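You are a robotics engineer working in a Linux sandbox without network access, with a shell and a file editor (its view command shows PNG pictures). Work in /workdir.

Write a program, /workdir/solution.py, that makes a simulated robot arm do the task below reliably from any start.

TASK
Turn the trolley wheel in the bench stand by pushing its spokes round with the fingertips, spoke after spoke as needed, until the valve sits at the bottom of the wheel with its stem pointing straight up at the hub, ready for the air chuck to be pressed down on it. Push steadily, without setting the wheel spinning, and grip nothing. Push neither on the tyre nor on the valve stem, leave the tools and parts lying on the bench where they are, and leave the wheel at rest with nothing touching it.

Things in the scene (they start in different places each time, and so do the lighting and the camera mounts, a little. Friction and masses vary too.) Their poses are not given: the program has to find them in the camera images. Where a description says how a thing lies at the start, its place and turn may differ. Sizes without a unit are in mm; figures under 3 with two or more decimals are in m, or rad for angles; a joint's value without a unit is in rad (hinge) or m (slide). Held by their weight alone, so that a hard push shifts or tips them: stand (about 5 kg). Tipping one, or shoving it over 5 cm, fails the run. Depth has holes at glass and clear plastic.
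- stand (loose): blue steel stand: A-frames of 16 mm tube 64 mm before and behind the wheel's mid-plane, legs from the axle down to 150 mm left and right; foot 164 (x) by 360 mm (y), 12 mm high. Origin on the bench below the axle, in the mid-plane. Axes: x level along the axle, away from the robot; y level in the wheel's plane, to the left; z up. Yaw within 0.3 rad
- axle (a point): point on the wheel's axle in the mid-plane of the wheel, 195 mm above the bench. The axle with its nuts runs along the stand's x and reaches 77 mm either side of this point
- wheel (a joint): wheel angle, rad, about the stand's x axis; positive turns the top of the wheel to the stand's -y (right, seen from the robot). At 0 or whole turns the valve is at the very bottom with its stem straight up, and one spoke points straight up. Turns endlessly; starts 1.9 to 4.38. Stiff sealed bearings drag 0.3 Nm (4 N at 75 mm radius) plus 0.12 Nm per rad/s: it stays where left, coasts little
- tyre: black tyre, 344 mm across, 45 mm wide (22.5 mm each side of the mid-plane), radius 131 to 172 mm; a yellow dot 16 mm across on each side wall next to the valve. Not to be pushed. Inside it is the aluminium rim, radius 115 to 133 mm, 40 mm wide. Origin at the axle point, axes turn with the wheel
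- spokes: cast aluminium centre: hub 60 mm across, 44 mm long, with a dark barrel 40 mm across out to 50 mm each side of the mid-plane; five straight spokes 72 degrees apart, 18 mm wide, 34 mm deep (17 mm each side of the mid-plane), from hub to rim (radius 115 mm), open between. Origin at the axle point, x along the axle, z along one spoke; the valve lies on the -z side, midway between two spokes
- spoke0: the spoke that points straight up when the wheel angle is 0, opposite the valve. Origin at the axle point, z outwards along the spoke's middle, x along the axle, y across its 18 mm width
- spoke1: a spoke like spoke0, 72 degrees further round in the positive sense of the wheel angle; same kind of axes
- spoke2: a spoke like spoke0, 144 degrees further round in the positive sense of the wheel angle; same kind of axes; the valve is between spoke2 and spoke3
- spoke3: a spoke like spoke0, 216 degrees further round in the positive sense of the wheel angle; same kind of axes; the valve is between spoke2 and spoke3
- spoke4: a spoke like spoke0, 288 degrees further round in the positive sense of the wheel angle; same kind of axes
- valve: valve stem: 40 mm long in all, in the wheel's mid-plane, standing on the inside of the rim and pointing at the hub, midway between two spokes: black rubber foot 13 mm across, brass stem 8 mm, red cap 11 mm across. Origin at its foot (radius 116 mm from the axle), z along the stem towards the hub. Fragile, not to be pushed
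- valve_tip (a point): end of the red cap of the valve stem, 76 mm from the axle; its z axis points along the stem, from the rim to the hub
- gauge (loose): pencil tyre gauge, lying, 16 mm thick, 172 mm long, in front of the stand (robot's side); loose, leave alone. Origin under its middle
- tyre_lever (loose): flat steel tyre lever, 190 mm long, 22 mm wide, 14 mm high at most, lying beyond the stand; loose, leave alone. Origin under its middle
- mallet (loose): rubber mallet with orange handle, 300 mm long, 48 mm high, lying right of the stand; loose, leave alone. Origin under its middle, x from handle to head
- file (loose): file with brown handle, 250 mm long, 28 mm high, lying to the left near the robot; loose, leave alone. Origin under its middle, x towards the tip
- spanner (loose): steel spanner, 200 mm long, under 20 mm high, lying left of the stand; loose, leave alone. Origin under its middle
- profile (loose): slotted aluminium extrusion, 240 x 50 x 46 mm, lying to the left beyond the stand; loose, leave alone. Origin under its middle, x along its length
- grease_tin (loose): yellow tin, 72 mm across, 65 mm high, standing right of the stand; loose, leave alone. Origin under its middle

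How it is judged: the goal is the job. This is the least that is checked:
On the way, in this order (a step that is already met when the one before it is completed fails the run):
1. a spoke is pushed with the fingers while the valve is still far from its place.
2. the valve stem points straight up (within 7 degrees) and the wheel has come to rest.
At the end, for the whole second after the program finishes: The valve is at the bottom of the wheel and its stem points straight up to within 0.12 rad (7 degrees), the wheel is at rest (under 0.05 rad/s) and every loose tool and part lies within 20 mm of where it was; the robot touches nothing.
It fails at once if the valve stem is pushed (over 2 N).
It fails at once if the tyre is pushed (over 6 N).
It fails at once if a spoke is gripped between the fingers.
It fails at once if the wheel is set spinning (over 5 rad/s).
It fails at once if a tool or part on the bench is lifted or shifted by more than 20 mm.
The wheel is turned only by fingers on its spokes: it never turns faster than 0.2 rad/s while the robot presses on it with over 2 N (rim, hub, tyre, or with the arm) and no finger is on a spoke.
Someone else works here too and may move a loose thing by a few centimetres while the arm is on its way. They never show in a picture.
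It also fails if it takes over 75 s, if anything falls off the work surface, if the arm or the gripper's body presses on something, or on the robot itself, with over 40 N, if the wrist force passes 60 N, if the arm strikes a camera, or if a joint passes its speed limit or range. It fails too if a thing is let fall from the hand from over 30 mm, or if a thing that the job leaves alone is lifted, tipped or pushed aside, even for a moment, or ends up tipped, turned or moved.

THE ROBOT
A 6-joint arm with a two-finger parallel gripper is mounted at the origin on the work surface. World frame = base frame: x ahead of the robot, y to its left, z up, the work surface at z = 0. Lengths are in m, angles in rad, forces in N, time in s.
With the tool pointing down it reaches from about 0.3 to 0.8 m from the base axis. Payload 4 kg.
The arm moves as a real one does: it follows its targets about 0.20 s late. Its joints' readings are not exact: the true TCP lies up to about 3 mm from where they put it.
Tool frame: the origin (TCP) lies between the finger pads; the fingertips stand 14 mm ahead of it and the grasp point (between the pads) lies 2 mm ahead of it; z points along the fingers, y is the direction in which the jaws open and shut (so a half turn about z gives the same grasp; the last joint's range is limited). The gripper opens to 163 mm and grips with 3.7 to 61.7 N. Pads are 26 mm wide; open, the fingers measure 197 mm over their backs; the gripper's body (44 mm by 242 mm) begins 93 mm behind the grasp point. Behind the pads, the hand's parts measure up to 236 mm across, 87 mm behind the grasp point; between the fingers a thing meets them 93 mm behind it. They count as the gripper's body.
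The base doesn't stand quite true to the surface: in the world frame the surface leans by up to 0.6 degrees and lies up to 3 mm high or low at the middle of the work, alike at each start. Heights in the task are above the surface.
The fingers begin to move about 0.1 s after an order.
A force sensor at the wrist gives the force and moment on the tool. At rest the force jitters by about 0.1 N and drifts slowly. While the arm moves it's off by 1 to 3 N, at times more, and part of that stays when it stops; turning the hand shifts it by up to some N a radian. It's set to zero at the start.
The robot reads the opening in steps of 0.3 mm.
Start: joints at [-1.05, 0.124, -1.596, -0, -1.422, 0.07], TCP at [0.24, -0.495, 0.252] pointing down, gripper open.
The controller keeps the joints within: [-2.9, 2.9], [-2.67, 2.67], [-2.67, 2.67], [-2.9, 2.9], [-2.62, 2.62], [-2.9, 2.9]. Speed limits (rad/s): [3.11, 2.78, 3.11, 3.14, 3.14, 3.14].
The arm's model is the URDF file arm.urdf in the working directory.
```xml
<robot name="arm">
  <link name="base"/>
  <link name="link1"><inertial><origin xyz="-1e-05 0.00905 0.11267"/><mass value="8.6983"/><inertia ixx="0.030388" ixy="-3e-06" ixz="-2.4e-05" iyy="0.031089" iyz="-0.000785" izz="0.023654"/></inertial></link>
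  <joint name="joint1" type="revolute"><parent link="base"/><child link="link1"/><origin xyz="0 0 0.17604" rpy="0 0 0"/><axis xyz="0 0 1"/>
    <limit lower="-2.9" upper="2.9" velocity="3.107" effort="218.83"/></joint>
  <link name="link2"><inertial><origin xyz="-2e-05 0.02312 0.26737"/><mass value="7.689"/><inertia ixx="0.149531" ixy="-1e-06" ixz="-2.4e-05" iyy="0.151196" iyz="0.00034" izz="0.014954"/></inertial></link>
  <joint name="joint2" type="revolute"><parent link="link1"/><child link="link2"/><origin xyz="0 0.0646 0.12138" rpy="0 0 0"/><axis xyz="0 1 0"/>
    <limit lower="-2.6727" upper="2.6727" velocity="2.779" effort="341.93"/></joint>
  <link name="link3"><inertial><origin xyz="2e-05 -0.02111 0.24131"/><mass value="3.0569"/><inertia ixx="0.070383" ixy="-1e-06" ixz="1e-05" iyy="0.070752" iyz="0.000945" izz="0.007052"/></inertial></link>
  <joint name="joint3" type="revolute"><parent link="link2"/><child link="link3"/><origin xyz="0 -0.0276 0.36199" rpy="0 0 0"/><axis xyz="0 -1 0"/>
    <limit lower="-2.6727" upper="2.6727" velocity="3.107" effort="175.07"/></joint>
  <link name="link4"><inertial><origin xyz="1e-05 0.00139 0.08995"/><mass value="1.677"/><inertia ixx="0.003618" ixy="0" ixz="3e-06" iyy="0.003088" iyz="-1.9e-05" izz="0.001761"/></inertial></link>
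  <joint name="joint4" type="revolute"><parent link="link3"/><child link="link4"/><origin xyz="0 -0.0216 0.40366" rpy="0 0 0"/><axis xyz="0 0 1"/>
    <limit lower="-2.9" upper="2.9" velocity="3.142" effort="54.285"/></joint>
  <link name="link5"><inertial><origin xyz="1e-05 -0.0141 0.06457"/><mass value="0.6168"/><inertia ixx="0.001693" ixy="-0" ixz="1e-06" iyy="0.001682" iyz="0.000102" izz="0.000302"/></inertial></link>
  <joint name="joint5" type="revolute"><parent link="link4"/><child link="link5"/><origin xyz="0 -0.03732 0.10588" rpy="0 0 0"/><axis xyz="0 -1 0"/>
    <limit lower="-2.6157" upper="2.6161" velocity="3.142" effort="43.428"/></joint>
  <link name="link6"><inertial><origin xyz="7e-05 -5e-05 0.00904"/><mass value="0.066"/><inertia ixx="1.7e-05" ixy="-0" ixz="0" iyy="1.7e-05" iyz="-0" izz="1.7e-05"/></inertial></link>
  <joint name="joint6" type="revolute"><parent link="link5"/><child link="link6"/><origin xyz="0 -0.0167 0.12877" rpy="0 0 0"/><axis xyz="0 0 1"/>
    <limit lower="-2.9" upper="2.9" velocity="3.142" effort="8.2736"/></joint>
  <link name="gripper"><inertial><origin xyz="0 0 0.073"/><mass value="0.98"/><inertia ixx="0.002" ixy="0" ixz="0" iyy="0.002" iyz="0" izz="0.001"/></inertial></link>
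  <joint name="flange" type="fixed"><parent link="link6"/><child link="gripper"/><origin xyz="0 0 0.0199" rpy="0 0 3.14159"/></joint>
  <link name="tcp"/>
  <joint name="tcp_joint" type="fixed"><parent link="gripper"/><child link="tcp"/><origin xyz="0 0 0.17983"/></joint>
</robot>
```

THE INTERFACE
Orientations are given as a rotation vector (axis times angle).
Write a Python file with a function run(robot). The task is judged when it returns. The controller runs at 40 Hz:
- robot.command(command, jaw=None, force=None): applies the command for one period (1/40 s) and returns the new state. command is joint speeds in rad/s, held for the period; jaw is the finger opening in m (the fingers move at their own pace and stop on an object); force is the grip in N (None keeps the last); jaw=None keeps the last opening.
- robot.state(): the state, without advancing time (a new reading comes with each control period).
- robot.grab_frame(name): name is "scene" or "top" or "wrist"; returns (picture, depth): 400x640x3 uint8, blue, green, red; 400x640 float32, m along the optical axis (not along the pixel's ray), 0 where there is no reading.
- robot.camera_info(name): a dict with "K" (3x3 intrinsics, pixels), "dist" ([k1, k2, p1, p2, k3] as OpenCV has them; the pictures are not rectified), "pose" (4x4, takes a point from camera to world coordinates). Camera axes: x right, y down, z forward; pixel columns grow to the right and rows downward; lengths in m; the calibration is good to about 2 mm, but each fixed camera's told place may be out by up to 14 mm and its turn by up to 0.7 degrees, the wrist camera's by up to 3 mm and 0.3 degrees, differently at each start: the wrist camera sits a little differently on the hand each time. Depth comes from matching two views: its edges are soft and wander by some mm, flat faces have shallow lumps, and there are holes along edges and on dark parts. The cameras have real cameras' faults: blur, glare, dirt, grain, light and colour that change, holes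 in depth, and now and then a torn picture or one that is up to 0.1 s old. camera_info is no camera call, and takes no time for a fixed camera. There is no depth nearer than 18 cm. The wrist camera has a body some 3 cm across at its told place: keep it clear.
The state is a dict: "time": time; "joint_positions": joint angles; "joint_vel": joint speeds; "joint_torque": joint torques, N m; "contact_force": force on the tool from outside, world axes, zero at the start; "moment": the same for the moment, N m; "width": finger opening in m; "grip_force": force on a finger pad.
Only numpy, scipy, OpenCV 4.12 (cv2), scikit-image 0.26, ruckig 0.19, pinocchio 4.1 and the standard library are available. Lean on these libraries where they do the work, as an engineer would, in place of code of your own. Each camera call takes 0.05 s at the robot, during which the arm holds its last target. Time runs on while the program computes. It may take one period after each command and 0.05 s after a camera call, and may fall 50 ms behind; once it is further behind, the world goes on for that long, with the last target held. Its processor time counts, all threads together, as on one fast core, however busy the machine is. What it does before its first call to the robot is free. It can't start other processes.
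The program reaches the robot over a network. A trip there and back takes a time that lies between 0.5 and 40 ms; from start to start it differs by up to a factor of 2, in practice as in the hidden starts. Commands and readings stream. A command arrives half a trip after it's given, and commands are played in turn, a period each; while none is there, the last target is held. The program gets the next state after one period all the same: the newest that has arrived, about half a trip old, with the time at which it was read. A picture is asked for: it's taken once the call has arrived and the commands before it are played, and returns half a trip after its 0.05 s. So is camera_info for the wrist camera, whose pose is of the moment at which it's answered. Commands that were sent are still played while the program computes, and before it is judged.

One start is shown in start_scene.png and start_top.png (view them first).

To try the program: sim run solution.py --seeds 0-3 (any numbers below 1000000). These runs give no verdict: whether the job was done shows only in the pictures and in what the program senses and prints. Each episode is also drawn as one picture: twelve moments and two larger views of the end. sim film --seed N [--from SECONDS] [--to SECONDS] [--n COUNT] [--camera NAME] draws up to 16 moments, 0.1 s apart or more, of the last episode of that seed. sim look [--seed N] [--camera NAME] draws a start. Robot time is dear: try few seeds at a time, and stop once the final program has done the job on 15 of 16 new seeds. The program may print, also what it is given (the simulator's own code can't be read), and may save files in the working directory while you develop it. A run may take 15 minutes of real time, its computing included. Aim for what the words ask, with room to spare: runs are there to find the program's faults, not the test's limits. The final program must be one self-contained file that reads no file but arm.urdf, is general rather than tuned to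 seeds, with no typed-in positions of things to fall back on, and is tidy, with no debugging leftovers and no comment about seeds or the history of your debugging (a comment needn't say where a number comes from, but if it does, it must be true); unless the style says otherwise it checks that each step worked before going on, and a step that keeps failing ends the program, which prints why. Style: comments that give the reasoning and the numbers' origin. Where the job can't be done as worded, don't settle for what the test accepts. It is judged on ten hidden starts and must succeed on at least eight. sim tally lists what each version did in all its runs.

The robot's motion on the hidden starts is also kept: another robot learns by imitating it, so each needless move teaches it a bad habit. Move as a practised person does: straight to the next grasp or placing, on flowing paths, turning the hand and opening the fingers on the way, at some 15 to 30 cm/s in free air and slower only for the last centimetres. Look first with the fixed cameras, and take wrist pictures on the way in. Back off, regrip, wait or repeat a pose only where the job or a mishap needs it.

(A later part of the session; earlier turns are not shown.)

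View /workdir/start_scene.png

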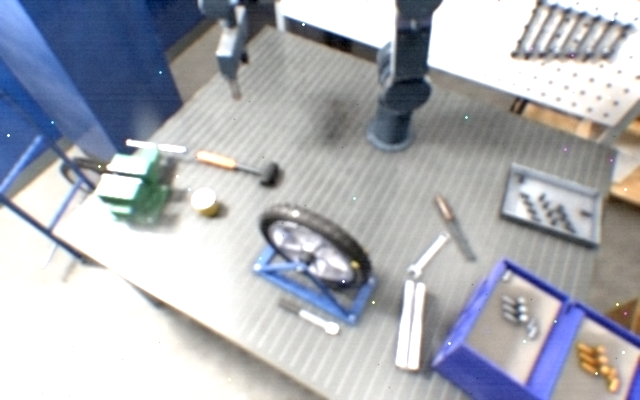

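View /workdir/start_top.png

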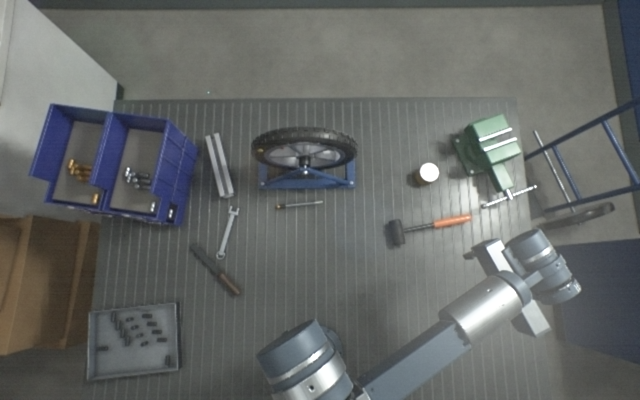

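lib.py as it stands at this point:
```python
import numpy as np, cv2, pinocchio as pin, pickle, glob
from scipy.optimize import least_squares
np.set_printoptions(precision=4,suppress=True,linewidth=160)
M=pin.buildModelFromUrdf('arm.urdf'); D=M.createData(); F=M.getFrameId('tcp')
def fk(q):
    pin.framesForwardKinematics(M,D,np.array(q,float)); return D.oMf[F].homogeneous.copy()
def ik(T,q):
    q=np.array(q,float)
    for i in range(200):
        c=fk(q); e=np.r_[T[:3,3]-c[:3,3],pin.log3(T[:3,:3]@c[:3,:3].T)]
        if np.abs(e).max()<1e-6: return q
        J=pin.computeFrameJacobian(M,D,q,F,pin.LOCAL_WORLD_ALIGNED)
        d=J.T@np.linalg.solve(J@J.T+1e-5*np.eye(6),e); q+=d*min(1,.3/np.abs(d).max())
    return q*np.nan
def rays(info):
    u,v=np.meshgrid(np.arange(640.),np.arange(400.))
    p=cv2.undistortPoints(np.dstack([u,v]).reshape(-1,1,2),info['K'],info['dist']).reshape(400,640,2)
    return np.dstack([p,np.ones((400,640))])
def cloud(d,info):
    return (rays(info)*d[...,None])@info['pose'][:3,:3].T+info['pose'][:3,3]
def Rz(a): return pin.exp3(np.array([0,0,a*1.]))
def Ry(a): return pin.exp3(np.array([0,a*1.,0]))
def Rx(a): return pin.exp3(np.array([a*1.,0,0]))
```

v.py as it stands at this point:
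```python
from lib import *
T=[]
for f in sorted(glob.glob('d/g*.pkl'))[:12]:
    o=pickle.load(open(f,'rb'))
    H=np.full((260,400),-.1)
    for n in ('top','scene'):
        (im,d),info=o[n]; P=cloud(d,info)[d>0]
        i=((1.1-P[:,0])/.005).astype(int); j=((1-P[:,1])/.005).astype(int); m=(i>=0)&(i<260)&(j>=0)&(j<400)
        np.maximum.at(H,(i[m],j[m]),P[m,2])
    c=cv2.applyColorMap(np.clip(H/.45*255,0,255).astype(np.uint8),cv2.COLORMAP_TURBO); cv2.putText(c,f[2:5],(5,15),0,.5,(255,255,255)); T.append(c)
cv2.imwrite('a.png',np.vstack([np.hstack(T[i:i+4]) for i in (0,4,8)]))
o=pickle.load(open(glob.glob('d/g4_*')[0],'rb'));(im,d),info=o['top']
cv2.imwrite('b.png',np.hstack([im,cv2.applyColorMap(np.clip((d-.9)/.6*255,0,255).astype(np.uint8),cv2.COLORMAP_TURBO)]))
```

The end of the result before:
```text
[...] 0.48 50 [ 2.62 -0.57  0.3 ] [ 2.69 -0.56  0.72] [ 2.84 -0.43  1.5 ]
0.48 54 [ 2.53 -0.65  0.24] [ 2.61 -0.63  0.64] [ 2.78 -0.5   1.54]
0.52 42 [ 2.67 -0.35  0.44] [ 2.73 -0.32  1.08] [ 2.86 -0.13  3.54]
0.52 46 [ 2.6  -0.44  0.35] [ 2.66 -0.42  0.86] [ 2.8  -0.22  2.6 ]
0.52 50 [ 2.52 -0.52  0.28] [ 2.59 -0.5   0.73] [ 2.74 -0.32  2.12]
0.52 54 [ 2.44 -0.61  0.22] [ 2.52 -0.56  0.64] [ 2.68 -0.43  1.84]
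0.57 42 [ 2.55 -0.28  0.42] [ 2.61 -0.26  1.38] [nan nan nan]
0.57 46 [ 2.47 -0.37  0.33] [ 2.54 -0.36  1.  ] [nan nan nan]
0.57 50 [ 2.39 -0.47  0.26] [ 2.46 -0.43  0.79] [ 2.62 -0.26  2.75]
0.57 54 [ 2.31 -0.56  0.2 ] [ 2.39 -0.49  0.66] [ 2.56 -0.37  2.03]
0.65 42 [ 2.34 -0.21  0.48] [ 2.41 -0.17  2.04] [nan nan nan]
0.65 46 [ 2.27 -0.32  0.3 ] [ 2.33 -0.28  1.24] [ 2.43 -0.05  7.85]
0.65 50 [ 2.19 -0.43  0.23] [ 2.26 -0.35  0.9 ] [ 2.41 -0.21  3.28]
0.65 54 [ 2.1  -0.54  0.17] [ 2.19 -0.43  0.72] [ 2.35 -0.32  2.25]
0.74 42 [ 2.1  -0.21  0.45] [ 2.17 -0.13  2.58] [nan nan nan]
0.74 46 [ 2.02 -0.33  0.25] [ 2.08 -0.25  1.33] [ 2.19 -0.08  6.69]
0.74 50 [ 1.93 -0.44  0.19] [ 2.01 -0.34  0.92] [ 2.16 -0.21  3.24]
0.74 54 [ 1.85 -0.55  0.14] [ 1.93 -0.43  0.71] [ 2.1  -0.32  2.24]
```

```bash
cd /workdir; cat > p1.py <<'E'
from lib import *
from scipy import ndimage
import time
def box(a,b):
    return np.hypot(np.maximum(a,0),np.maximum(b,0))+np.minimum(np.maximum(a,b),0)
def ring(P,x):
    L=(P-x[:3])@Rz(x[3]); r=np.hypot(L[:,1],L[:,2]); ax=abs(L[:,0])
    return np.minimum(np.hypot(r-.1505,ax)-.0222, box(abs(r-.124)-.009,ax-.02))
def locate(P):
    top=P[(abs(P[:,2]-.345)<.04)&(abs(np.hypot(P[:,0],P[:,1])-.62)<.25)&(P[:,0]>.35)]
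    ij=np.floor(top[:,:2]/.015).astype(int); ij-=ij.min(0)
    g=np.zeros(ij.max(0)+1); np.add.at(g,tuple(ij.T),1)
    lab,n=ndimage.label(g>=3,np.ones((3,3))); l=lab[tuple(ij.T)]
    best=None
    for k in np.argsort(-np.bincount(l)[1:])[:3]+1:
        c=top[l==k]
        if len(c)<100: continue
        m=c.mean(0); w,v=np.linalg.eigh(np.cov(c[:,:2].T)); n_=v[:,0]*np.sign(v[0,0])
        x=np.r_[m[:2],np.percentile(c[:,2],97)-.172,np.arctan2(n_[1],n_[0])]
        L=(P-x[:3])@Rz(x[3]); r=np.hypot(L[:,1],L[:,2]); Q=P[(abs(L[:,0])<.04)&(abs(r-.15)<.04)&(L[:,2]>-.05)][::3]
        s=least_squares(lambda x:ring(Q,x),x,loss='cauchy',f_scale=.003,x_scale=[1,1,1,8],xtol=1e-4)
        sc=(abs(s.fun)<.005).sum()
        print('   ',s.x,sc,len(Q),np.sqrt(w))
        if best is None or sc>best[0]: best=sc,s.x
    return best[1]
def dot(im,info,x):
    a=np.radians(np.arange(-100,101,1.)); r=np.arange(.140,.164,.002)
    A,Rr=np.meshgrid(a,r); c=info['pose'][:3,3]; side=np.sign((c-x[:3])@Rz(x[3])[:,0])
    W=np.dstack([np.full(A.shape,side*.023),-Rr*np.sin(A),Rr*np.cos(A)]).reshape(-1,3)@Rz(x[3]).T+x[:3]
    Cc=(W-c)@info['pose'][:3,:3]
    uv=cv2.projectPoints(Cc,np.zeros(3),np.zeros(3),info['K'],info['dist'])[0].reshape(*A.shape,2).astype(np.float32)
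    s=cv2.remap(im,uv,None,cv2.INTER_LINEAR).astype(float)
    f=s*(s.mean()/s.reshape(-1,3).mean(0))
    y=np.minimum(f[...,1],f[...,2])-f[...,0]
    p=ndimage.gaussian_filter(y,(2,1.5)).max(0); p-=ndimage.median_filter(p,31)
    i=p.argmax(); o=p[abs(np.arange(len(p))-i)>10].max()
    return np.degrees(a[i]),round(p[i],1),round(o,1),s
if __name__=='__main__':
  S=[]
  for f in sorted(glob.glob('d/g*.pkl')):
    o=pickle.load(open(f,'rb')); row=[]
    for n in ('top','scene'):
        (im,d),info=o[n]; P=cloud(d,info)[d>0]; t=time.time()
        x=locate(P); r=dot(im,info,x); print(f,n,r[:3],round(time.time()-t,3)); row.append(r[3])
    S.append(np.hstack(row))
  cv2.imwrite('a.png',cv2.resize(np.vstack(S).astype(np.uint8),None,fx=4,fy=4))
E
python p1.py
```

View /workdir/a.png

```text
    [ 0.7145 -0.0118  0.2017 -0.2393] 565 620 [0.0113 0.0672]
d/g0_953.pkl top (np.float64(13.0), np.float64(20.2), np.float64(4.6)) 0.037
    [ 0.6985  0.0013  0.1839 -0.2383] 814 885 [0.0106 0.0616]
d/g0_953.pkl scene (np.float64(14.0), np.float64(11.6), np.float64(0.9)) 0.024
    [ 0.6471 -0.0737  0.19   -0.2087] 561 609 [0.0109 0.0658]
d/g10_2348.pkl top (np.float64(2.0), np.float64(27.1), np.float64(3.4)) 0.021
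    [ 0.6475 -0.0641  0.1867 -0.2181] 761 835 [0.0105 0.0619]
d/g10_2348.pkl scene (np.float64(1.0), np.float64(19.8), np.float64(1.2)) 0.035
    [ 0.4754 -0.0707  0.1973 -0.2723] 558 583 [0.0119 0.0717]
d/g11_2351.pkl top (np.float64(-46.0), np.float64(3.6), np.float64(1.2)) 0.022
    [ 0.4797 -0.0839  0.1899 -0.2858] 739 820 [0.0111 0.062 ]
d/g11_2351.pkl scene (np.float64(-49.0), np.float64(13.7), np.float64(1.1)) 0.03
    [ 0.5678  0.0178  0.1879 -0.1912] 547 586 [0.0113 0.0666]
d/g12_2923.pkl top (np.float64(-21.0), np.float64(14.0), np.float64(5.5)) 0.02
    [ 0.5697  0.009   0.1813 -0.1989] 813 896 [0.0111 0.0589]
d/g12_2923.pkl scene (np.float64(-21.0), np.float64(28.6), np.float64(0.7)) 0.026
    [0.7032 0.0042 0.2031 0.1029] 643 696 [0.0109 0.0718]
d/g13_2953.pkl top (np.float64(-6.000000000000001), np.float64(14.5), np.float64(1.9)) 0.021
    [ 0.6857 -0.0041  0.1895  0.0984] 943 1014 [0.0107 0.0636]
d/g13_2953.pkl scene (np.float64(-6.000000000000001), np.float64(34.4), np.float64(0.6)) 0.032
    [ 0.5729 -0.0893  0.1955  0.2213] 604 632 [0.0118 0.0692]
d/g14_2956.pkl top (np.float64(20.0), np.float64(8.4), np.float64(5.7)) 0.02
    [ 0.5754 -0.0918  0.1885  0.2146] 896 988 [0.0103 0.0633]
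d/g14_2956.pkl scene (np.float64(23.0), np.float64(15.3), np.float64(4.7)) 0.03
    [ 0.6329  0.0468  0.1985 -0.271 ] 592 635 [0.0116 0.0679]
d/g15_2959.pkl top (np.float64(9.0), np.float64(19.1), np.float64(1.0)) 0.026
    [ 0.6306  0.0501  0.1902 -0.2891] 875 957 [0.0114 0.0625]
d/g15_2959.pkl scene (np.float64(10.0), np.float64(16.6), np.float64(0.8)) 0.027
    [0.7032 0.133  0.1854 0.2695] 656 712 [0.0107 0.0647]
d/g1_954.pkl top (np.float64(-26.0), np.float64(32.4), np.float64(2.7)) 0.023
    [0.7177 0.1148 0.1831 0.2702] 1117 1156 [0.0117 0.0612]
d/g1_954.pkl scene (np.float64(-26.0), np.float64(28.6), np.float64(1.1)) 0.048
    [ 0.6608 -0.0911  0.1954 -0.2912] 648 677 [0.0109 0.0656]
d/g2_950.pkl top (np.float64(43.0), np.float64(22.0), np.float64(6.4)) 0.02
    [ 0.6439 -0.0875  0.2025 -0.3003] 775 834 [0.0117 0.0665]
d/g2_950.pkl scene (np.float64(-2.0), np.float64(5.4), np.float64(3.3)) 0.026
    [ 0.6777 -0.0234  0.2025  0.0496] 619 666 [0.0112 0.0712]
d/g3_955.pkl top (np.float64(-57.00000000000001), np.float64(12.0), np.float64(1.2)) 0.021
    [ 0.6822 -0.0115  0.195   0.0466] 881 1004 [0.0111 0.0657]
d/g3_955.pkl scene (np.float64(-56.0), np.float64(26.9), np.float64(1.7)) 0.028
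    [ 0.7001  0.0682  0.1745 -0.263 ] 586 618 [0.0105 0.0583]
d/g4_1685.pkl top (np.float64(14.999999999999998), np.float64(22.3), np.float64(0.7)) 0.022
    [ 0.6967  0.0676  0.2002 -0.2482] 859 955 [0.0108 0.0708]
d/g4_1685.pkl scene (np.float64(14.999999999999998), np.float64(10.8), np.float64(1.2)) 0.026
    [ 0.6608  0.1495  0.1962 -0.159 ] 554 602 [0.0115 0.0651]
d/g5_1687.pkl top (np.float64(-27.0), np.float64(18.7), np.float64(6.1)) 0.02
    [ 0.6555  0.1582  0.1918 -0.1642] 1040 1124 [0.0108 0.0667]
d/g5_1687.pkl scene (np.float64(-28.0), np.float64(37.9), np.float64(0.6)) 0.025
    [ 0.6673  0.0016  0.1885 -0.0533] 685 719 [0.0116 0.0627]
d/g6_1689.pkl top (np.float64(41.0), np.float64(24.6), np.float64(14.8)) 0.026
    [ 0.6697 -0.0049  0.1953 -0.0339] 852 960 [0.0109 0.0676]
d/g6_1689.pkl scene (np.float64(43.0), np.float64(7.8), np.float64(3.4)) 0.026
    [ 0.5788  0.0565  0.2039 -0.0637] 583 624 [0.0119 0.0682]
d/g7_1684.pkl top (np.float64(68.0), np.float64(5.7), np.float64(3.5)) 0.029
    [ 0.5938  0.0611  0.1971 -0.0686] 942 1005 [0.0105 0.0685]
    [ 0.3407 -0.4357  0.2264  0.2103] 48 68 [0.0044 0.0103]
d/g7_1684.pkl scene (np.float64(68.0), np.float64(5.4), np.float64(1.5)) 0.054
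    [0.6515 0.084  0.2017 0.1554] 563 602 [0.0106 0.0694]
d/g8_2342.pkl top (np.float64(51.0), np.float64(17.7), np.float64(3.3)) 0.02
    [0.6641 0.0862 0.1886 0.1638] 1010 1086 [0.0097 0.0641]
    [ 0.3359 -0.4121  0.2288  0.1745] 61 79 [0.0042 0.0125]
d/g8_2342.pkl scene (np.float64(51.0), np.float64(32.3), np.float64(4.4)) 0.052
    [ 0.6351 -0.0078  0.1961  0.1598] 637 665 [0.0121 0.0704]
d/g9_2345.pkl top (np.float64(29.000000000000004), np.float64(21.9), np.float64(4.0)) 0.02
    [ 0.6146 -0.0043  0.1867  0.1689] 832 907 [0.0105 0.0607]
d/g9_2345.pkl scene (np.float64(31.0), np.float64(10.8), np.float64(1.6)) 0.026
```

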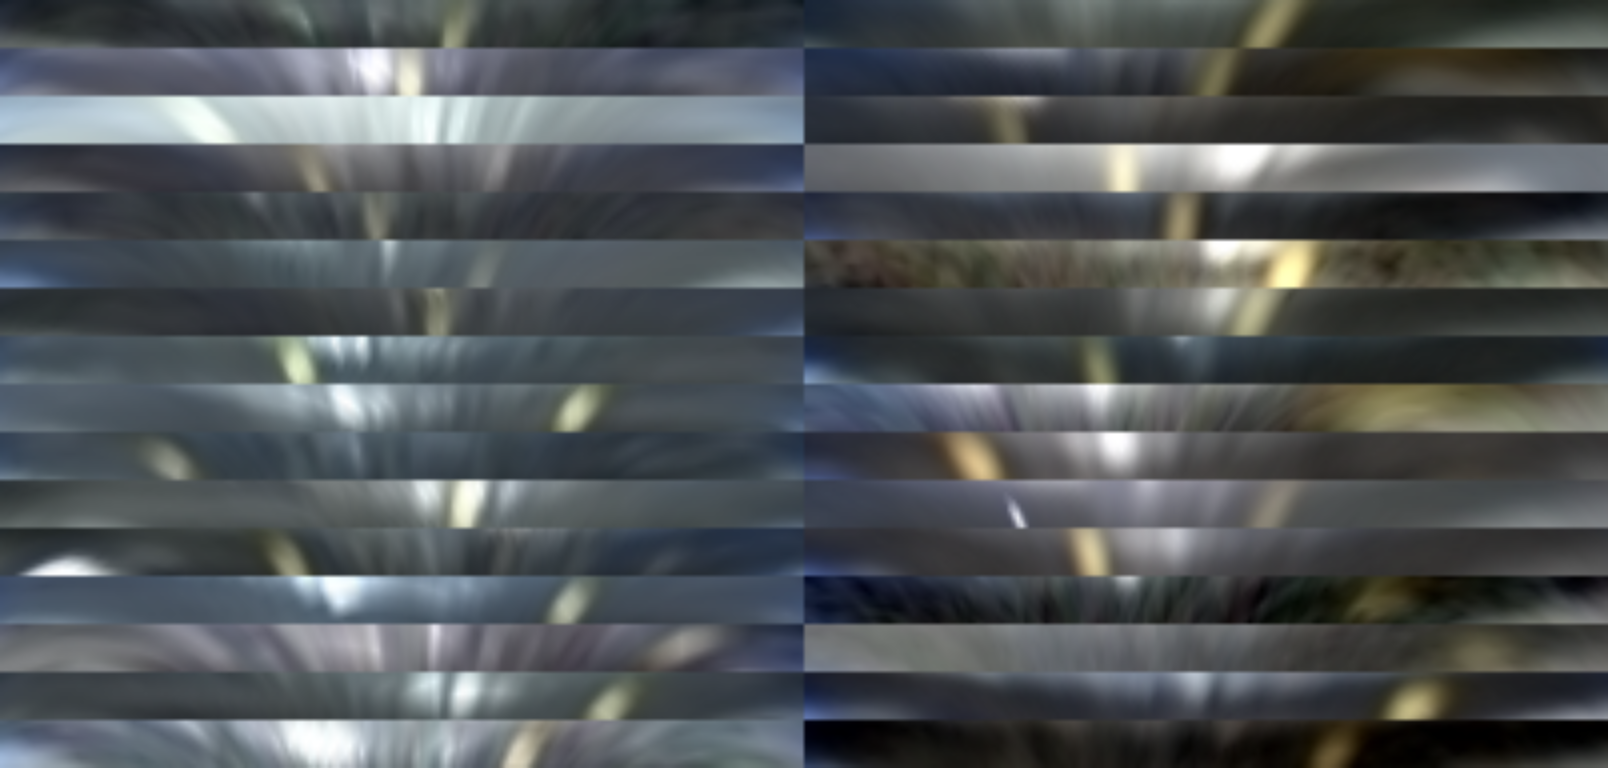

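```bash
cd /workdir; mkdir -p w; cat > look.py <<'E'
import sys,os; sys.path.insert(0,os.getcwd())
from p1 import *
from scipy.spatial.transform import Rotation as Ro, Slerp
def run(robot):
    xs=[];ds=[]
    for n in ('top','scene'):
        (im,d),info=robot.grab_frame(n),robot.camera_info(n)
        x=locate(cloud(d,info)[d>0]); xs.append(x); ds.append(dot(im,info,x)[:2])
    x=np.mean(xs,0); x[2]=.195; v=np.radians(max(ds,key=lambda d:d[1])[0]); sg=np.sign(v)
    al=np.radians(44); phi=v-sg*np.radians(72 if abs(v)<.6 else 144)
    def pose(back):
        Rr=Rz(x[3])@Ry(np.pi/2+al)@Rz(np.pi)
        T=np.eye(4);T[:3,:3]=Rr;T[:3,3]=x[:3]+Rz(x[3])@Rx(phi)@[-.002,0,.064]-Rr[:,2]*(.014+back);return T
    q=robot.state()['joint_positions'].copy(); log=[];out={'x':x,'v':v,'shots':[]}
    for back,dur in((.13,3.),(.08,.8)):
        A=fk(q);B=pose(back);sl=Slerp([0,1],Ro.from_matrix([A[:3,:3],B[:3,:3]]))
        for t in np.r_[np.linspace(0,1,int(dur*40)),np.ones(16)]:
            s=t**3*(10-15*t+6*t*t);T=np.eye(4);T[:3,:3]=sl(min(s,1)).as_matrix();T[:3,3]=A[:3,3]*(1-s)+B[:3,3]*s
            qn=ik(T,q); st=robot.command((qn-q)*40,jaw=0.,force=10); q=qn
            log.append([st['time'],*q,*st['joint_positions'],*st['contact_force'],st['width'],st['grip_force']])
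        out['shots'].append((robot.grab_frame('wrist'),robot.camera_info('wrist'),robot.state()))
    (im,d),info=robot.grab_frame('scene'),robot.camera_info('scene'); P=cloud(d,info)[d>0]
    Q=P[(abs(ring(P,xs[1]))<.05)&(P[:,2]>.2)][::3]
    print('moved',least_squares(lambda x:ring(Q,x),xs[1],loss='cauchy',f_scale=.003).x-xs[1])
    out['log']=np.array(log)
    pickle.dump(out,open(f'w/l{x[0]*1000:.0f}.pkl','wb'))
E
sim run look.py --seeds 8-11; ls w pics
```

```text
seed 8: ran (6.42 s, 0.16 s of it while the program computed)
  peaks (forces smoothed over 0.04 s; joint_speed as a share of its limit): {'wrist_N': 0.49, 'joint_speed': 0.38}
  printed:
        [0.6512 0.084  0.2026 0.1639] 588 658 [0.0103 0.0725]
        [0.6634 0.0844 0.1895 0.1565] 1037 1109 [0.0097 0.0633]
        [ 0.3686 -0.5126  0.2472  0.4223] 48 70 [0.0042 0.0101]
    moved [ 0.0003  0.0002 -0.0006  0.0116]
seed 9: ran (6.43 s, 0.12 s of it while the program computed)
  peaks (forces smoothed over 0.04 s; joint_speed as a share of its limit): {'wrist_N': 0.47, 'joint_speed': 0.27}
  printed:
        [ 0.6355 -0.008   0.1956  0.1654] 625 677 [0.0116 0.0699]
        [ 0.6138 -0.0032  0.187   0.1693] 780 842 [0.0103 0.0615]
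    moved [ 0.0007 -0.0013  0.0002 -0.001 ]
seed 10: ran (6.37 s, 0.05 s of it while the program computed)
  peaks (forces smoothed over 0.04 s; joint_speed as a share of its limit): {'wrist_N': 0.5, 'joint_speed': 0.33}
  printed:
        [ 0.6467 -0.0739  0.1904 -0.2269] 565 611 [0.0106 0.0677]
        [ 0.6478 -0.064   0.1864 -0.2179] 809 851 [0.0104 0.0631]
    moved [0.0005 0.0003 0.0001 0.0104]
seed 11: ran (6.37 s, 0.11 s of it while the program computed)
  peaks (forces smoothed over 0.04 s; joint_speed as a share of its limit): {'wrist_N': 0.55, 'joint_speed': 0.34}
  printed:
        [ 0.4754 -0.0711  0.1972 -0.274 ] 556 581 [0.0116 0.0712]
        [ 0.4802 -0.0831  0.1901 -0.2833] 711 793 [0.0102 0.0605]
    moved [ 0.0001  0.0004 -0.0007  0.0029]
seed 8 drawn, picture: /workdir/pics/film_20_8.png
seed 9 drawn, picture: /workdir/pics/film_20_9.png
seed 10 drawn, picture: /workdir/pics/film_20_10.png
seed 11 drawn, picture: /workdir/pics/film_20_11.png
4 run
pics:
film_20_10.png
film_20_11.png
film_20_8.png
film_20_9.png
look_1.png

w:
l478.pkl
l625.pkl
l647.pkl
l657.pkl
```

```bash
cd /workdir; cat > v.py <<'E'
from lib import *
rows=[]
for f in sorted(glob.glob('w/l*.pkl')):
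    o=pickle.load(open(f,'rb')); r=[]
    for k,((im,d),info,st) in enumerate(o['shots']):
        dc=cv2.applyColorMap(np.clip((d-.17)/.3*255,0,255).astype(np.uint8),cv2.COLORMAP_TURBO); dc[d==0]=0
        r+=[im,dc] if k==0 else [im]
    rows.append(np.hstack(r))
cv2.imwrite('a.png',np.vstack(rows))
L=o['log']
for l in L[::5]: print(np.round(l[0],3),l[1].round(4),((l[7:13]-l[1:7])*1000).round(1),l[13:].round(3))
E
python v.py
```

View /workdir/a.png

View /workdir/pics/film_20_11.png

```text
0.258 -1.0497 [-0.  0. -0.  0.  0. -0.] [-0.084  0.097  0.143  0.163  0.   ]
0.383 -1.0492 [-0.5  1.2  1.3 -0.3 -0.5  0.3] [0.002 0.007 0.018 0.161 0.   ]
0.508 -1.0457 [-4.   8.6  9.5 -2.4 -3.9  2.6] [ 0.045  0.169 -0.364  0.14   0.   ]
0.633 -1.0369 [-12.4  24.6  27.8  -7.7 -11.5   7. ] [-0.031  0.228  0.236  0.116  0.   ]
0.758 -1.0209 [-22.6  46.8  48.6 -13.3 -18.9  12.5] [ 0.017 -0.332 -0.553  0.091  0.   ]
0.883 -0.996 [-34.8  72.1  70.9 -19.2 -27.6  18.4] [ 0.79   0.462 -0.222  0.067  0.   ]
1.008 -0.9604 [-50.1  97.9  93.2 -25.8 -35.9  23.5] [ 0.484 -1.482 -0.842  0.042  0.   ]
1.133 -0.9124 [-69.3 122.9 112.3 -31.6 -42.7  25.9] [0.04  1.569 0.351 0.017 0.   ]
1.258 -0.8495 [-92.  144.  125.2 -35.1 -47.9  23.6] [ 1.102  1.033 -1.833  0.002  0.   ]
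1.383 -0.7692 [-118.7  158.6  131.1  -34.3  -52.2   14.8] [ 1.227 -1.752 -0.145  0.     0.   ]
1.508 -0.6694 [-149.4  164.4  129.6  -27.3  -57.8   -1.6] [-0.06  -1.404  0.744  0.     0.   ]
1.633 -0.5489 [-182.5  158.8  121.3  -12.3  -66.4  -26.5] [ 0.045 -1.774 -0.803  0.     0.   ]
1.758 -0.4101 [-214.2  139.6  107.3   10.8  -79.   -53.8] [ 0.993  0.184 -2.004  0.     0.   ]
1.883 -0.2603 [-237.7  107.    88.8   44.1  -94.2  -79.1] [-0.048  2.65  -0.407  0.     0.   ]
2.008 -0.1113 [-245.2   64.3   67.5   72.  -108.6  -96.3] [ 0.164  1.702 -1.126  0.     0.   ]
2.133 0.0243 [-233.1   18.9   45.5   92.6 -118.3 -101.3] [ 0.098  0.346 -0.705  0.     0.   ]
2.258 0.1379 [-204.5  -20.6   25.   102.5 -121.1  -95.1] [ 3.105  1.198 -0.648  0.     0.   ]
2.383 0.227 [-167.   -50.1    8.   102.1 -116.4  -81.7] [ 2.516  1.93  -1.578  0.     0.   ]
2.508 0.2931 [-128.5  -65.7   -3.8   94.1 -104.9  -65.8] [ 2.503 -0.053 -1.305  0.     0.   ]
2.633 0.3397 [-93.7 -66.6 -11.7  81.1 -88.5 -50.4] [ 1.897 -0.832 -2.571  0.     0.   ]
2.758 0.3707 [-64.7 -58.7 -18.1  65.4 -69.4 -36.8] [-0.979  0.911 -0.501  0.     0.   ]
2.883 0.3895 [-41.6 -45.9 -17.2  48.6 -49.5 -25.3] [0.848 0.154 0.54  0.    0.   ]
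3.008 0.3992 [-24.2 -30.6 -11.7  30.4 -30.8 -15.2] [ 0.473 -0.466  0.567  0.     0.   ]
3.133 0.4026 [-12.  -15.5  -5.   15.6 -15.5  -7.6] [0.577 0.017 0.292 0.    0.   ]
3.258 0.403 [-4.7 -6.  -1.4  6.1 -5.8 -2.9] [ 1.43   0.242 -0.251  0.     0.   ]
3.383 0.403 [-1.8 -2.9 -0.1  2.1 -1.9 -1. ] [ 1.25   0.053 -0.013  0.     0.   ]
3.508 0.403 [-0.9 -2.2  0.5  0.7 -0.6 -0.4] [0.917 0.065 0.23  0.    0.   ]
3.633 0.403 [-0.5 -1.5  0.8  0.3 -0.2 -0.1] [0.878 0.059 0.425 0.    0.   ]
3.833 0.4025 [ 0.3 -3.4  0.6  0.5 -2.3 -0.4] [1.322 0.126 0.379 0.    0.   ]
3.958 0.3988 [  4.  -22.3  -2.5   3.6 -17.8  -3.3] [1.185 0.337 0.371 0.    0.   ]
4.083 0.3918 [ 11.  -51.9  -8.    9.1 -40.2  -8.4] [0.534 0.412 0.543 0.    0.   ]
4.208 0.3843 [ 15.2 -68.7 -12.3  14.  -52.8 -12.9] [-0.247 -0.038  0.218  0.     0.   ]
4.333 0.379 [ 12.6 -59.6 -12.1  14.4 -47.  -13.3] [ 1.472  0.592 -0.917  0.     0.   ]
4.458 0.3771 [  7.7 -31.   -6.7   9.  -27.   -8.4] [ 1.655 -0.562  0.457  0.     0.   ]
4.583 0.377 [ 3.  -7.7 -1.4  3.3 -9.6 -3.1] [ 1.47  -0.091  0.733  0.     0.   ]
4.708 0.377 [ 1.1 -2.6  0.4  0.9 -2.9 -1. ] [1.055 0.4   0.282 0.    0.   ]
4.833 0.377 [ 0.5 -2.5  0.9  0.2 -0.8 -0.3] [1.243 0.594 0.543 0.    0.   ]
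```

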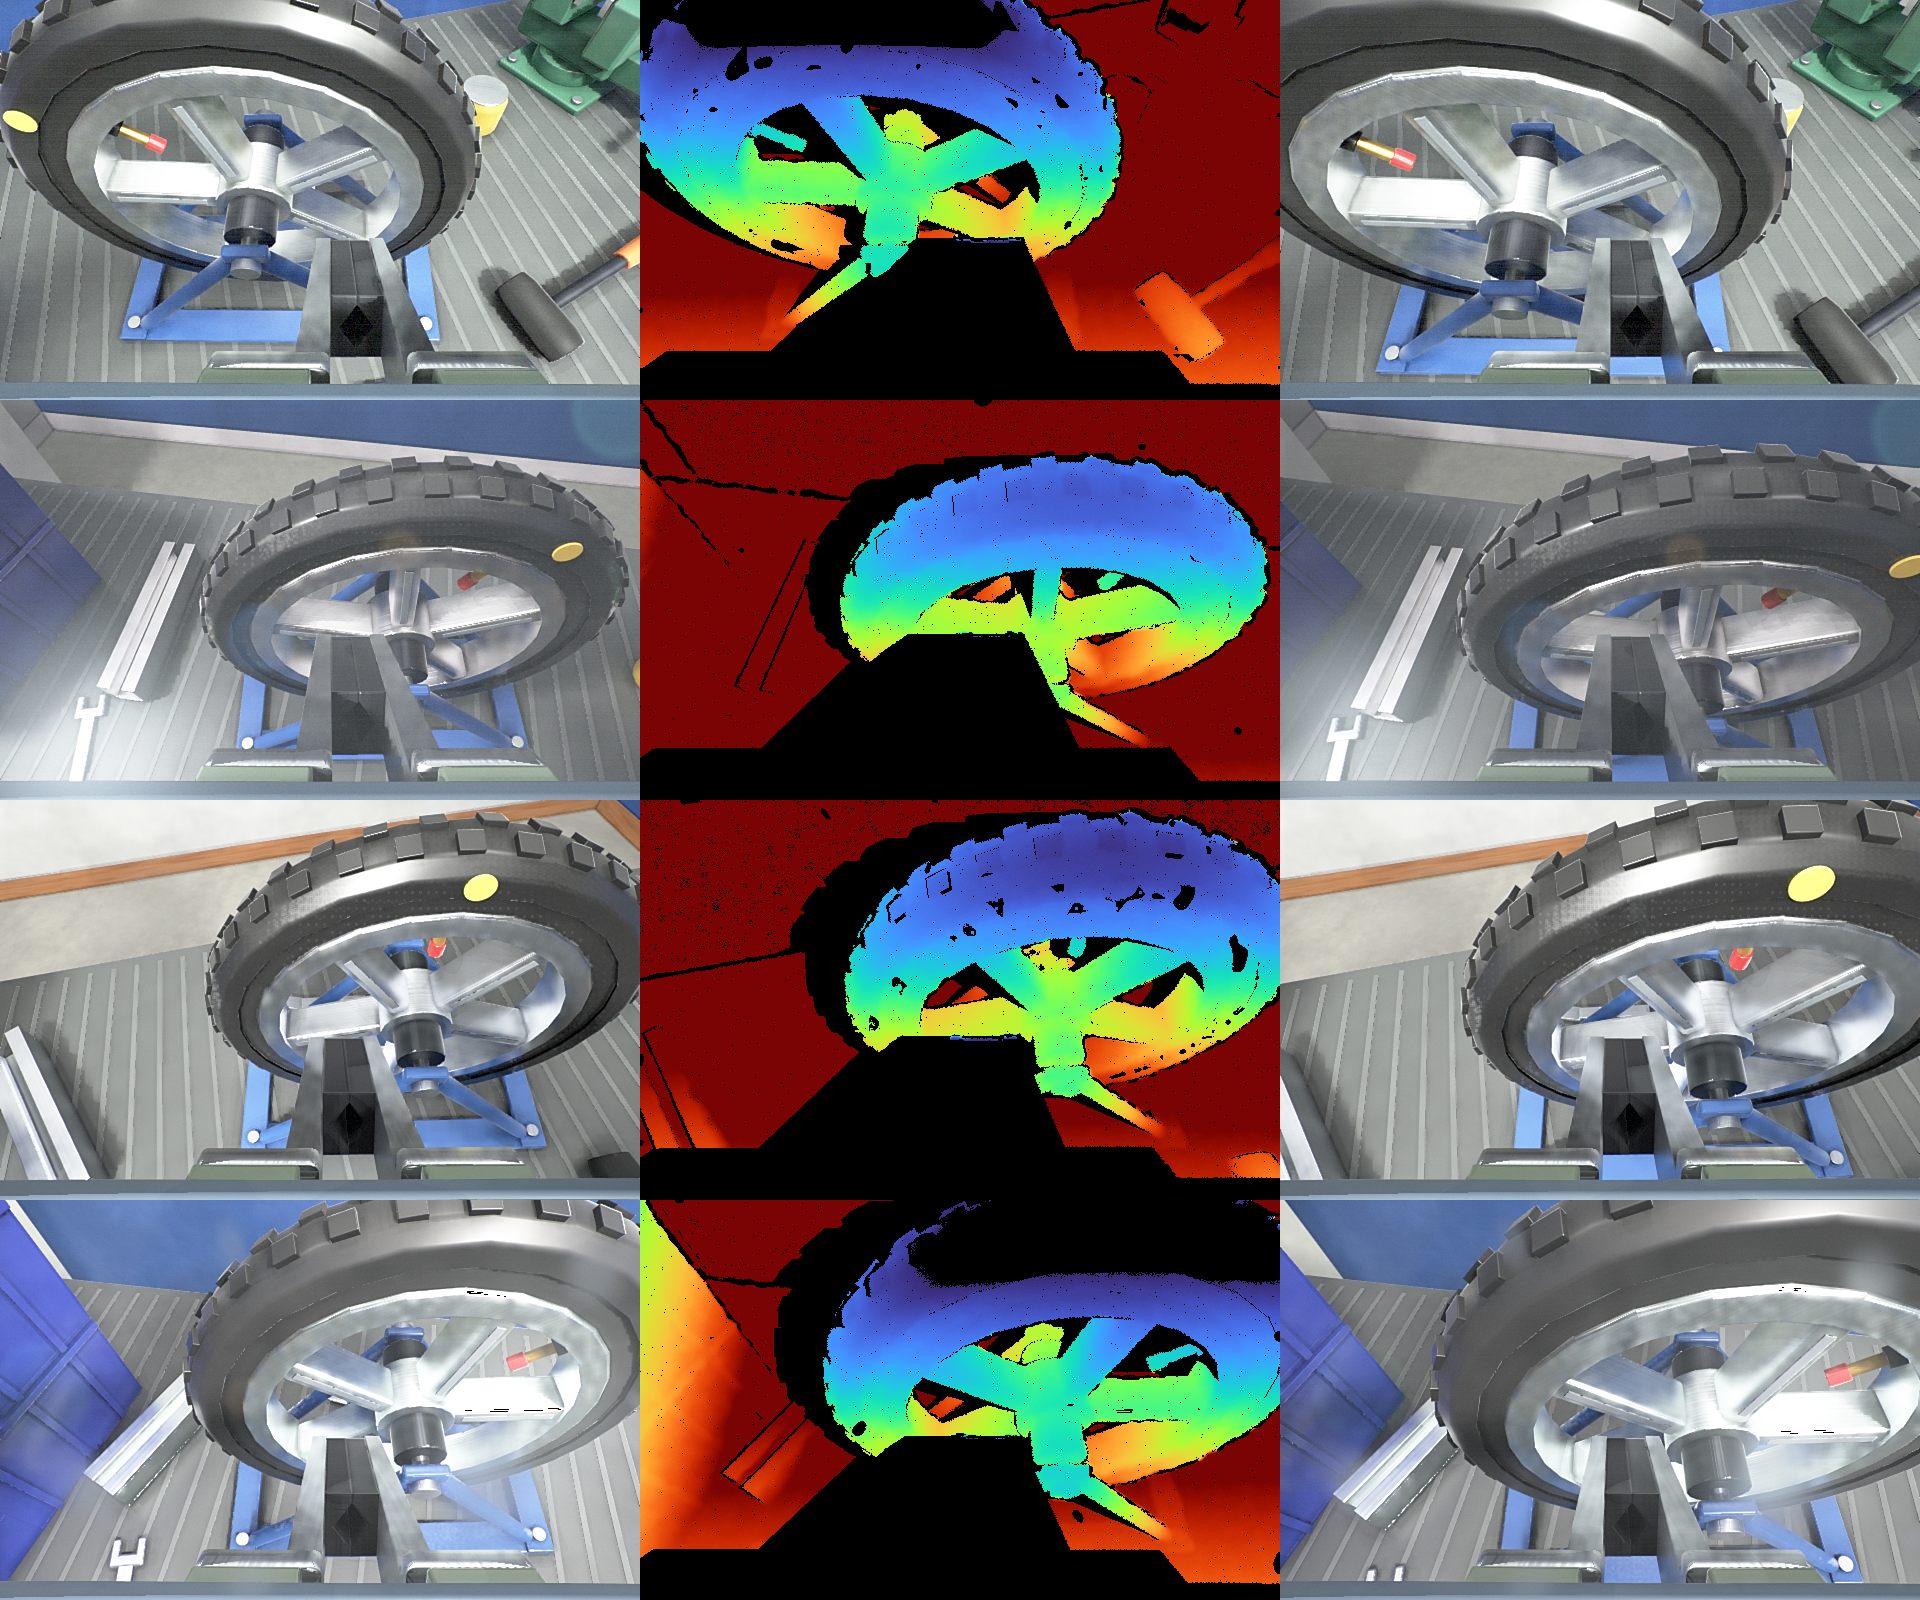

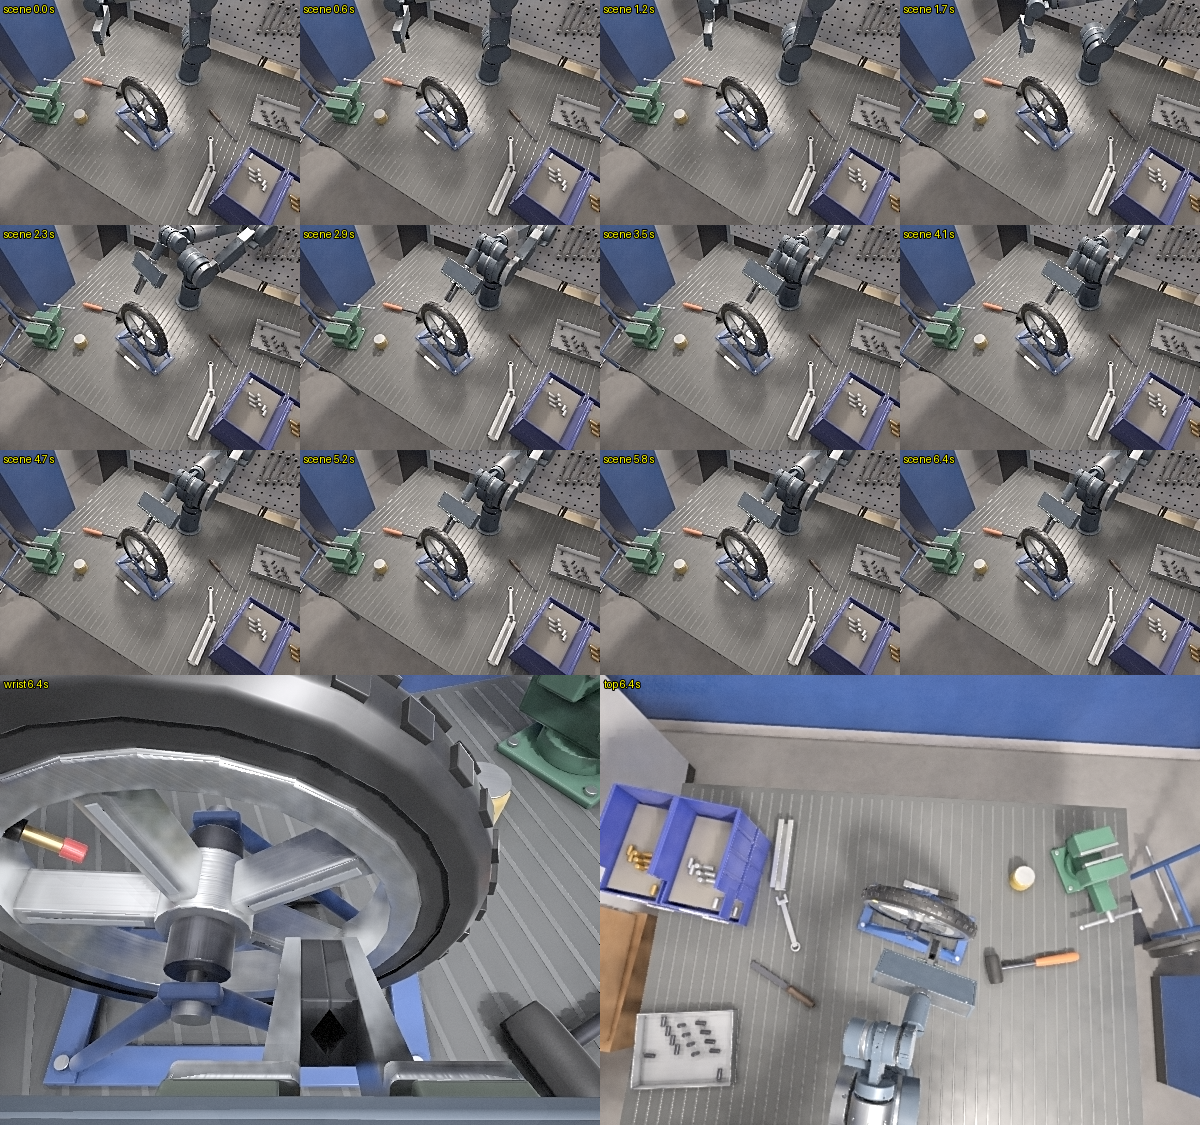

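```bash
cd /workdir; cat > p2.py <<'E'
from p1 import *
def parts(P,x):
    L=(P-x[:3])@Rz(x[3]); r=np.hypot(L[:,1],L[:,2]); ax=abs(L[:,0])
    a=(np.arctan2(-L[:,1],L[:,2])-x[4])%(2*np.pi/5)-np.pi/5
    return L,r,a,np.array([np.hypot(r-.1505,ax)-.0222, box(abs(r-.124)-.009,ax-.02),box(r-.03,ax-.022),box(r-.02,ax-.05),
        np.maximum(box(abs(r*np.sin(a))-.009,ax-.017),r-.12)])
def sdf(P,x): return parts(P,x)[3].min(0)
if __name__=='__main__':
  rows=[]
  for f in sorted(glob.glob('w/l*.pkl')):
    o=pickle.load(open(f,'rb'));row=[]
    print(f,o['x'],np.degrees(o['v']))
    for (im,d),info,st in o['shots']:
        P=cloud(d,info)[d>0.195]; x=np.r_[o['x'],o['v']]
        for th in(.03,.008):
            Q=P[abs(sdf(P,x))<th][::20]
            s=least_squares(lambda x:sdf(Q,x),x,loss='cauchy',f_scale=th/6,x_scale=[1,1,1,8,12]);x=s.x
        print('  ',x[:4],np.degrees(x[4]).round(2),len(Q),np.median(abs(s.fun)).round(5),dot(im,info,x)[:3])
        L,r,a,pp=parts(P,x)
        I=np.zeros((300,600,3),np.uint8); m=(r<.199)&(abs(L[:,0])<.049)
        I[((L[m,0]+.05)*3000).astype(int),(r[m]*3000).astype(int)]=255
        for rr in(.03,.115,.131,.172): I[:,int(rr*3000)]=(0,0,255)
        for xx in(-.0225,-.017,0): I[int((xx+.05)*3000)]=(0,200,0)
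        J=np.zeros((300,300,3),np.uint8); t=r*np.sin(a); m=(r>.045)&(r<.105)&(abs(t)<.024)&(abs(L[:,0])<.024)
        J[((L[m,0]+.025)*6000).astype(int),((t[m]+.025)*6000).astype(int)]=255
        cv2.rectangle(J,(96,48),(204,252),(0,0,255))
        row+=[I,J]
    rows.append(np.hstack(row))
  cv2.imwrite('a.png',np.vstack(rows))
E
python p2.py
```

View /workdir/a.png

```text
w/l478.pkl [ 0.4778 -0.0771  0.195  -0.2787] -49.0
   [ 0.486  -0.0756  0.1922 -0.2854] -50.92 3309 0.00071 (np.float64(-51.0), np.float64(81.2), np.float64(1.3))
   [ 0.4859 -0.0752  0.1919 -0.2851] -50.89 2364 0.00061 (np.float64(-77.0), np.float64(1.4), np.float64(0.9))
w/l625.pkl [ 0.6247 -0.0056  0.195   0.1673] 29.000000000000004
   [ 0.6221 -0.0171  0.1964  0.1672] 30.19 3289 0.00082 (np.float64(29.999999999999996), np.float64(67.2), np.float64(8.2))
   [ 0.6221 -0.0165  0.1961  0.1694] 30.27 1892 0.00065 (np.float64(29.000000000000004), np.float64(52.8), np.float64(7.0))
w/l647.pkl [ 0.6473 -0.0689  0.195  -0.2224] 2.0
   [ 0.6491 -0.0736  0.1918 -0.2029] 1.13 3285 0.00079 (np.float64(1.0), np.float64(89.8), np.float64(0.6))
   [ 0.6488 -0.0735  0.1912 -0.2032] 1.26 2080 0.0006 (np.float64(1.0), np.float64(88.5), np.float64(0.4))
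w/l657.pkl [0.6573 0.0842 0.195  0.1602] 52.0
   [0.6485 0.0898 0.1964 0.1732] 52.09 2756 0.0007 (np.float64(-70.0), np.float64(1.6), np.float64(0.8))
   [0.6483 0.0904 0.1963 0.1725] 52.2 2095 0.00064 (np.float64(-100.0), np.float64(0.5), np.float64(0.3))
```

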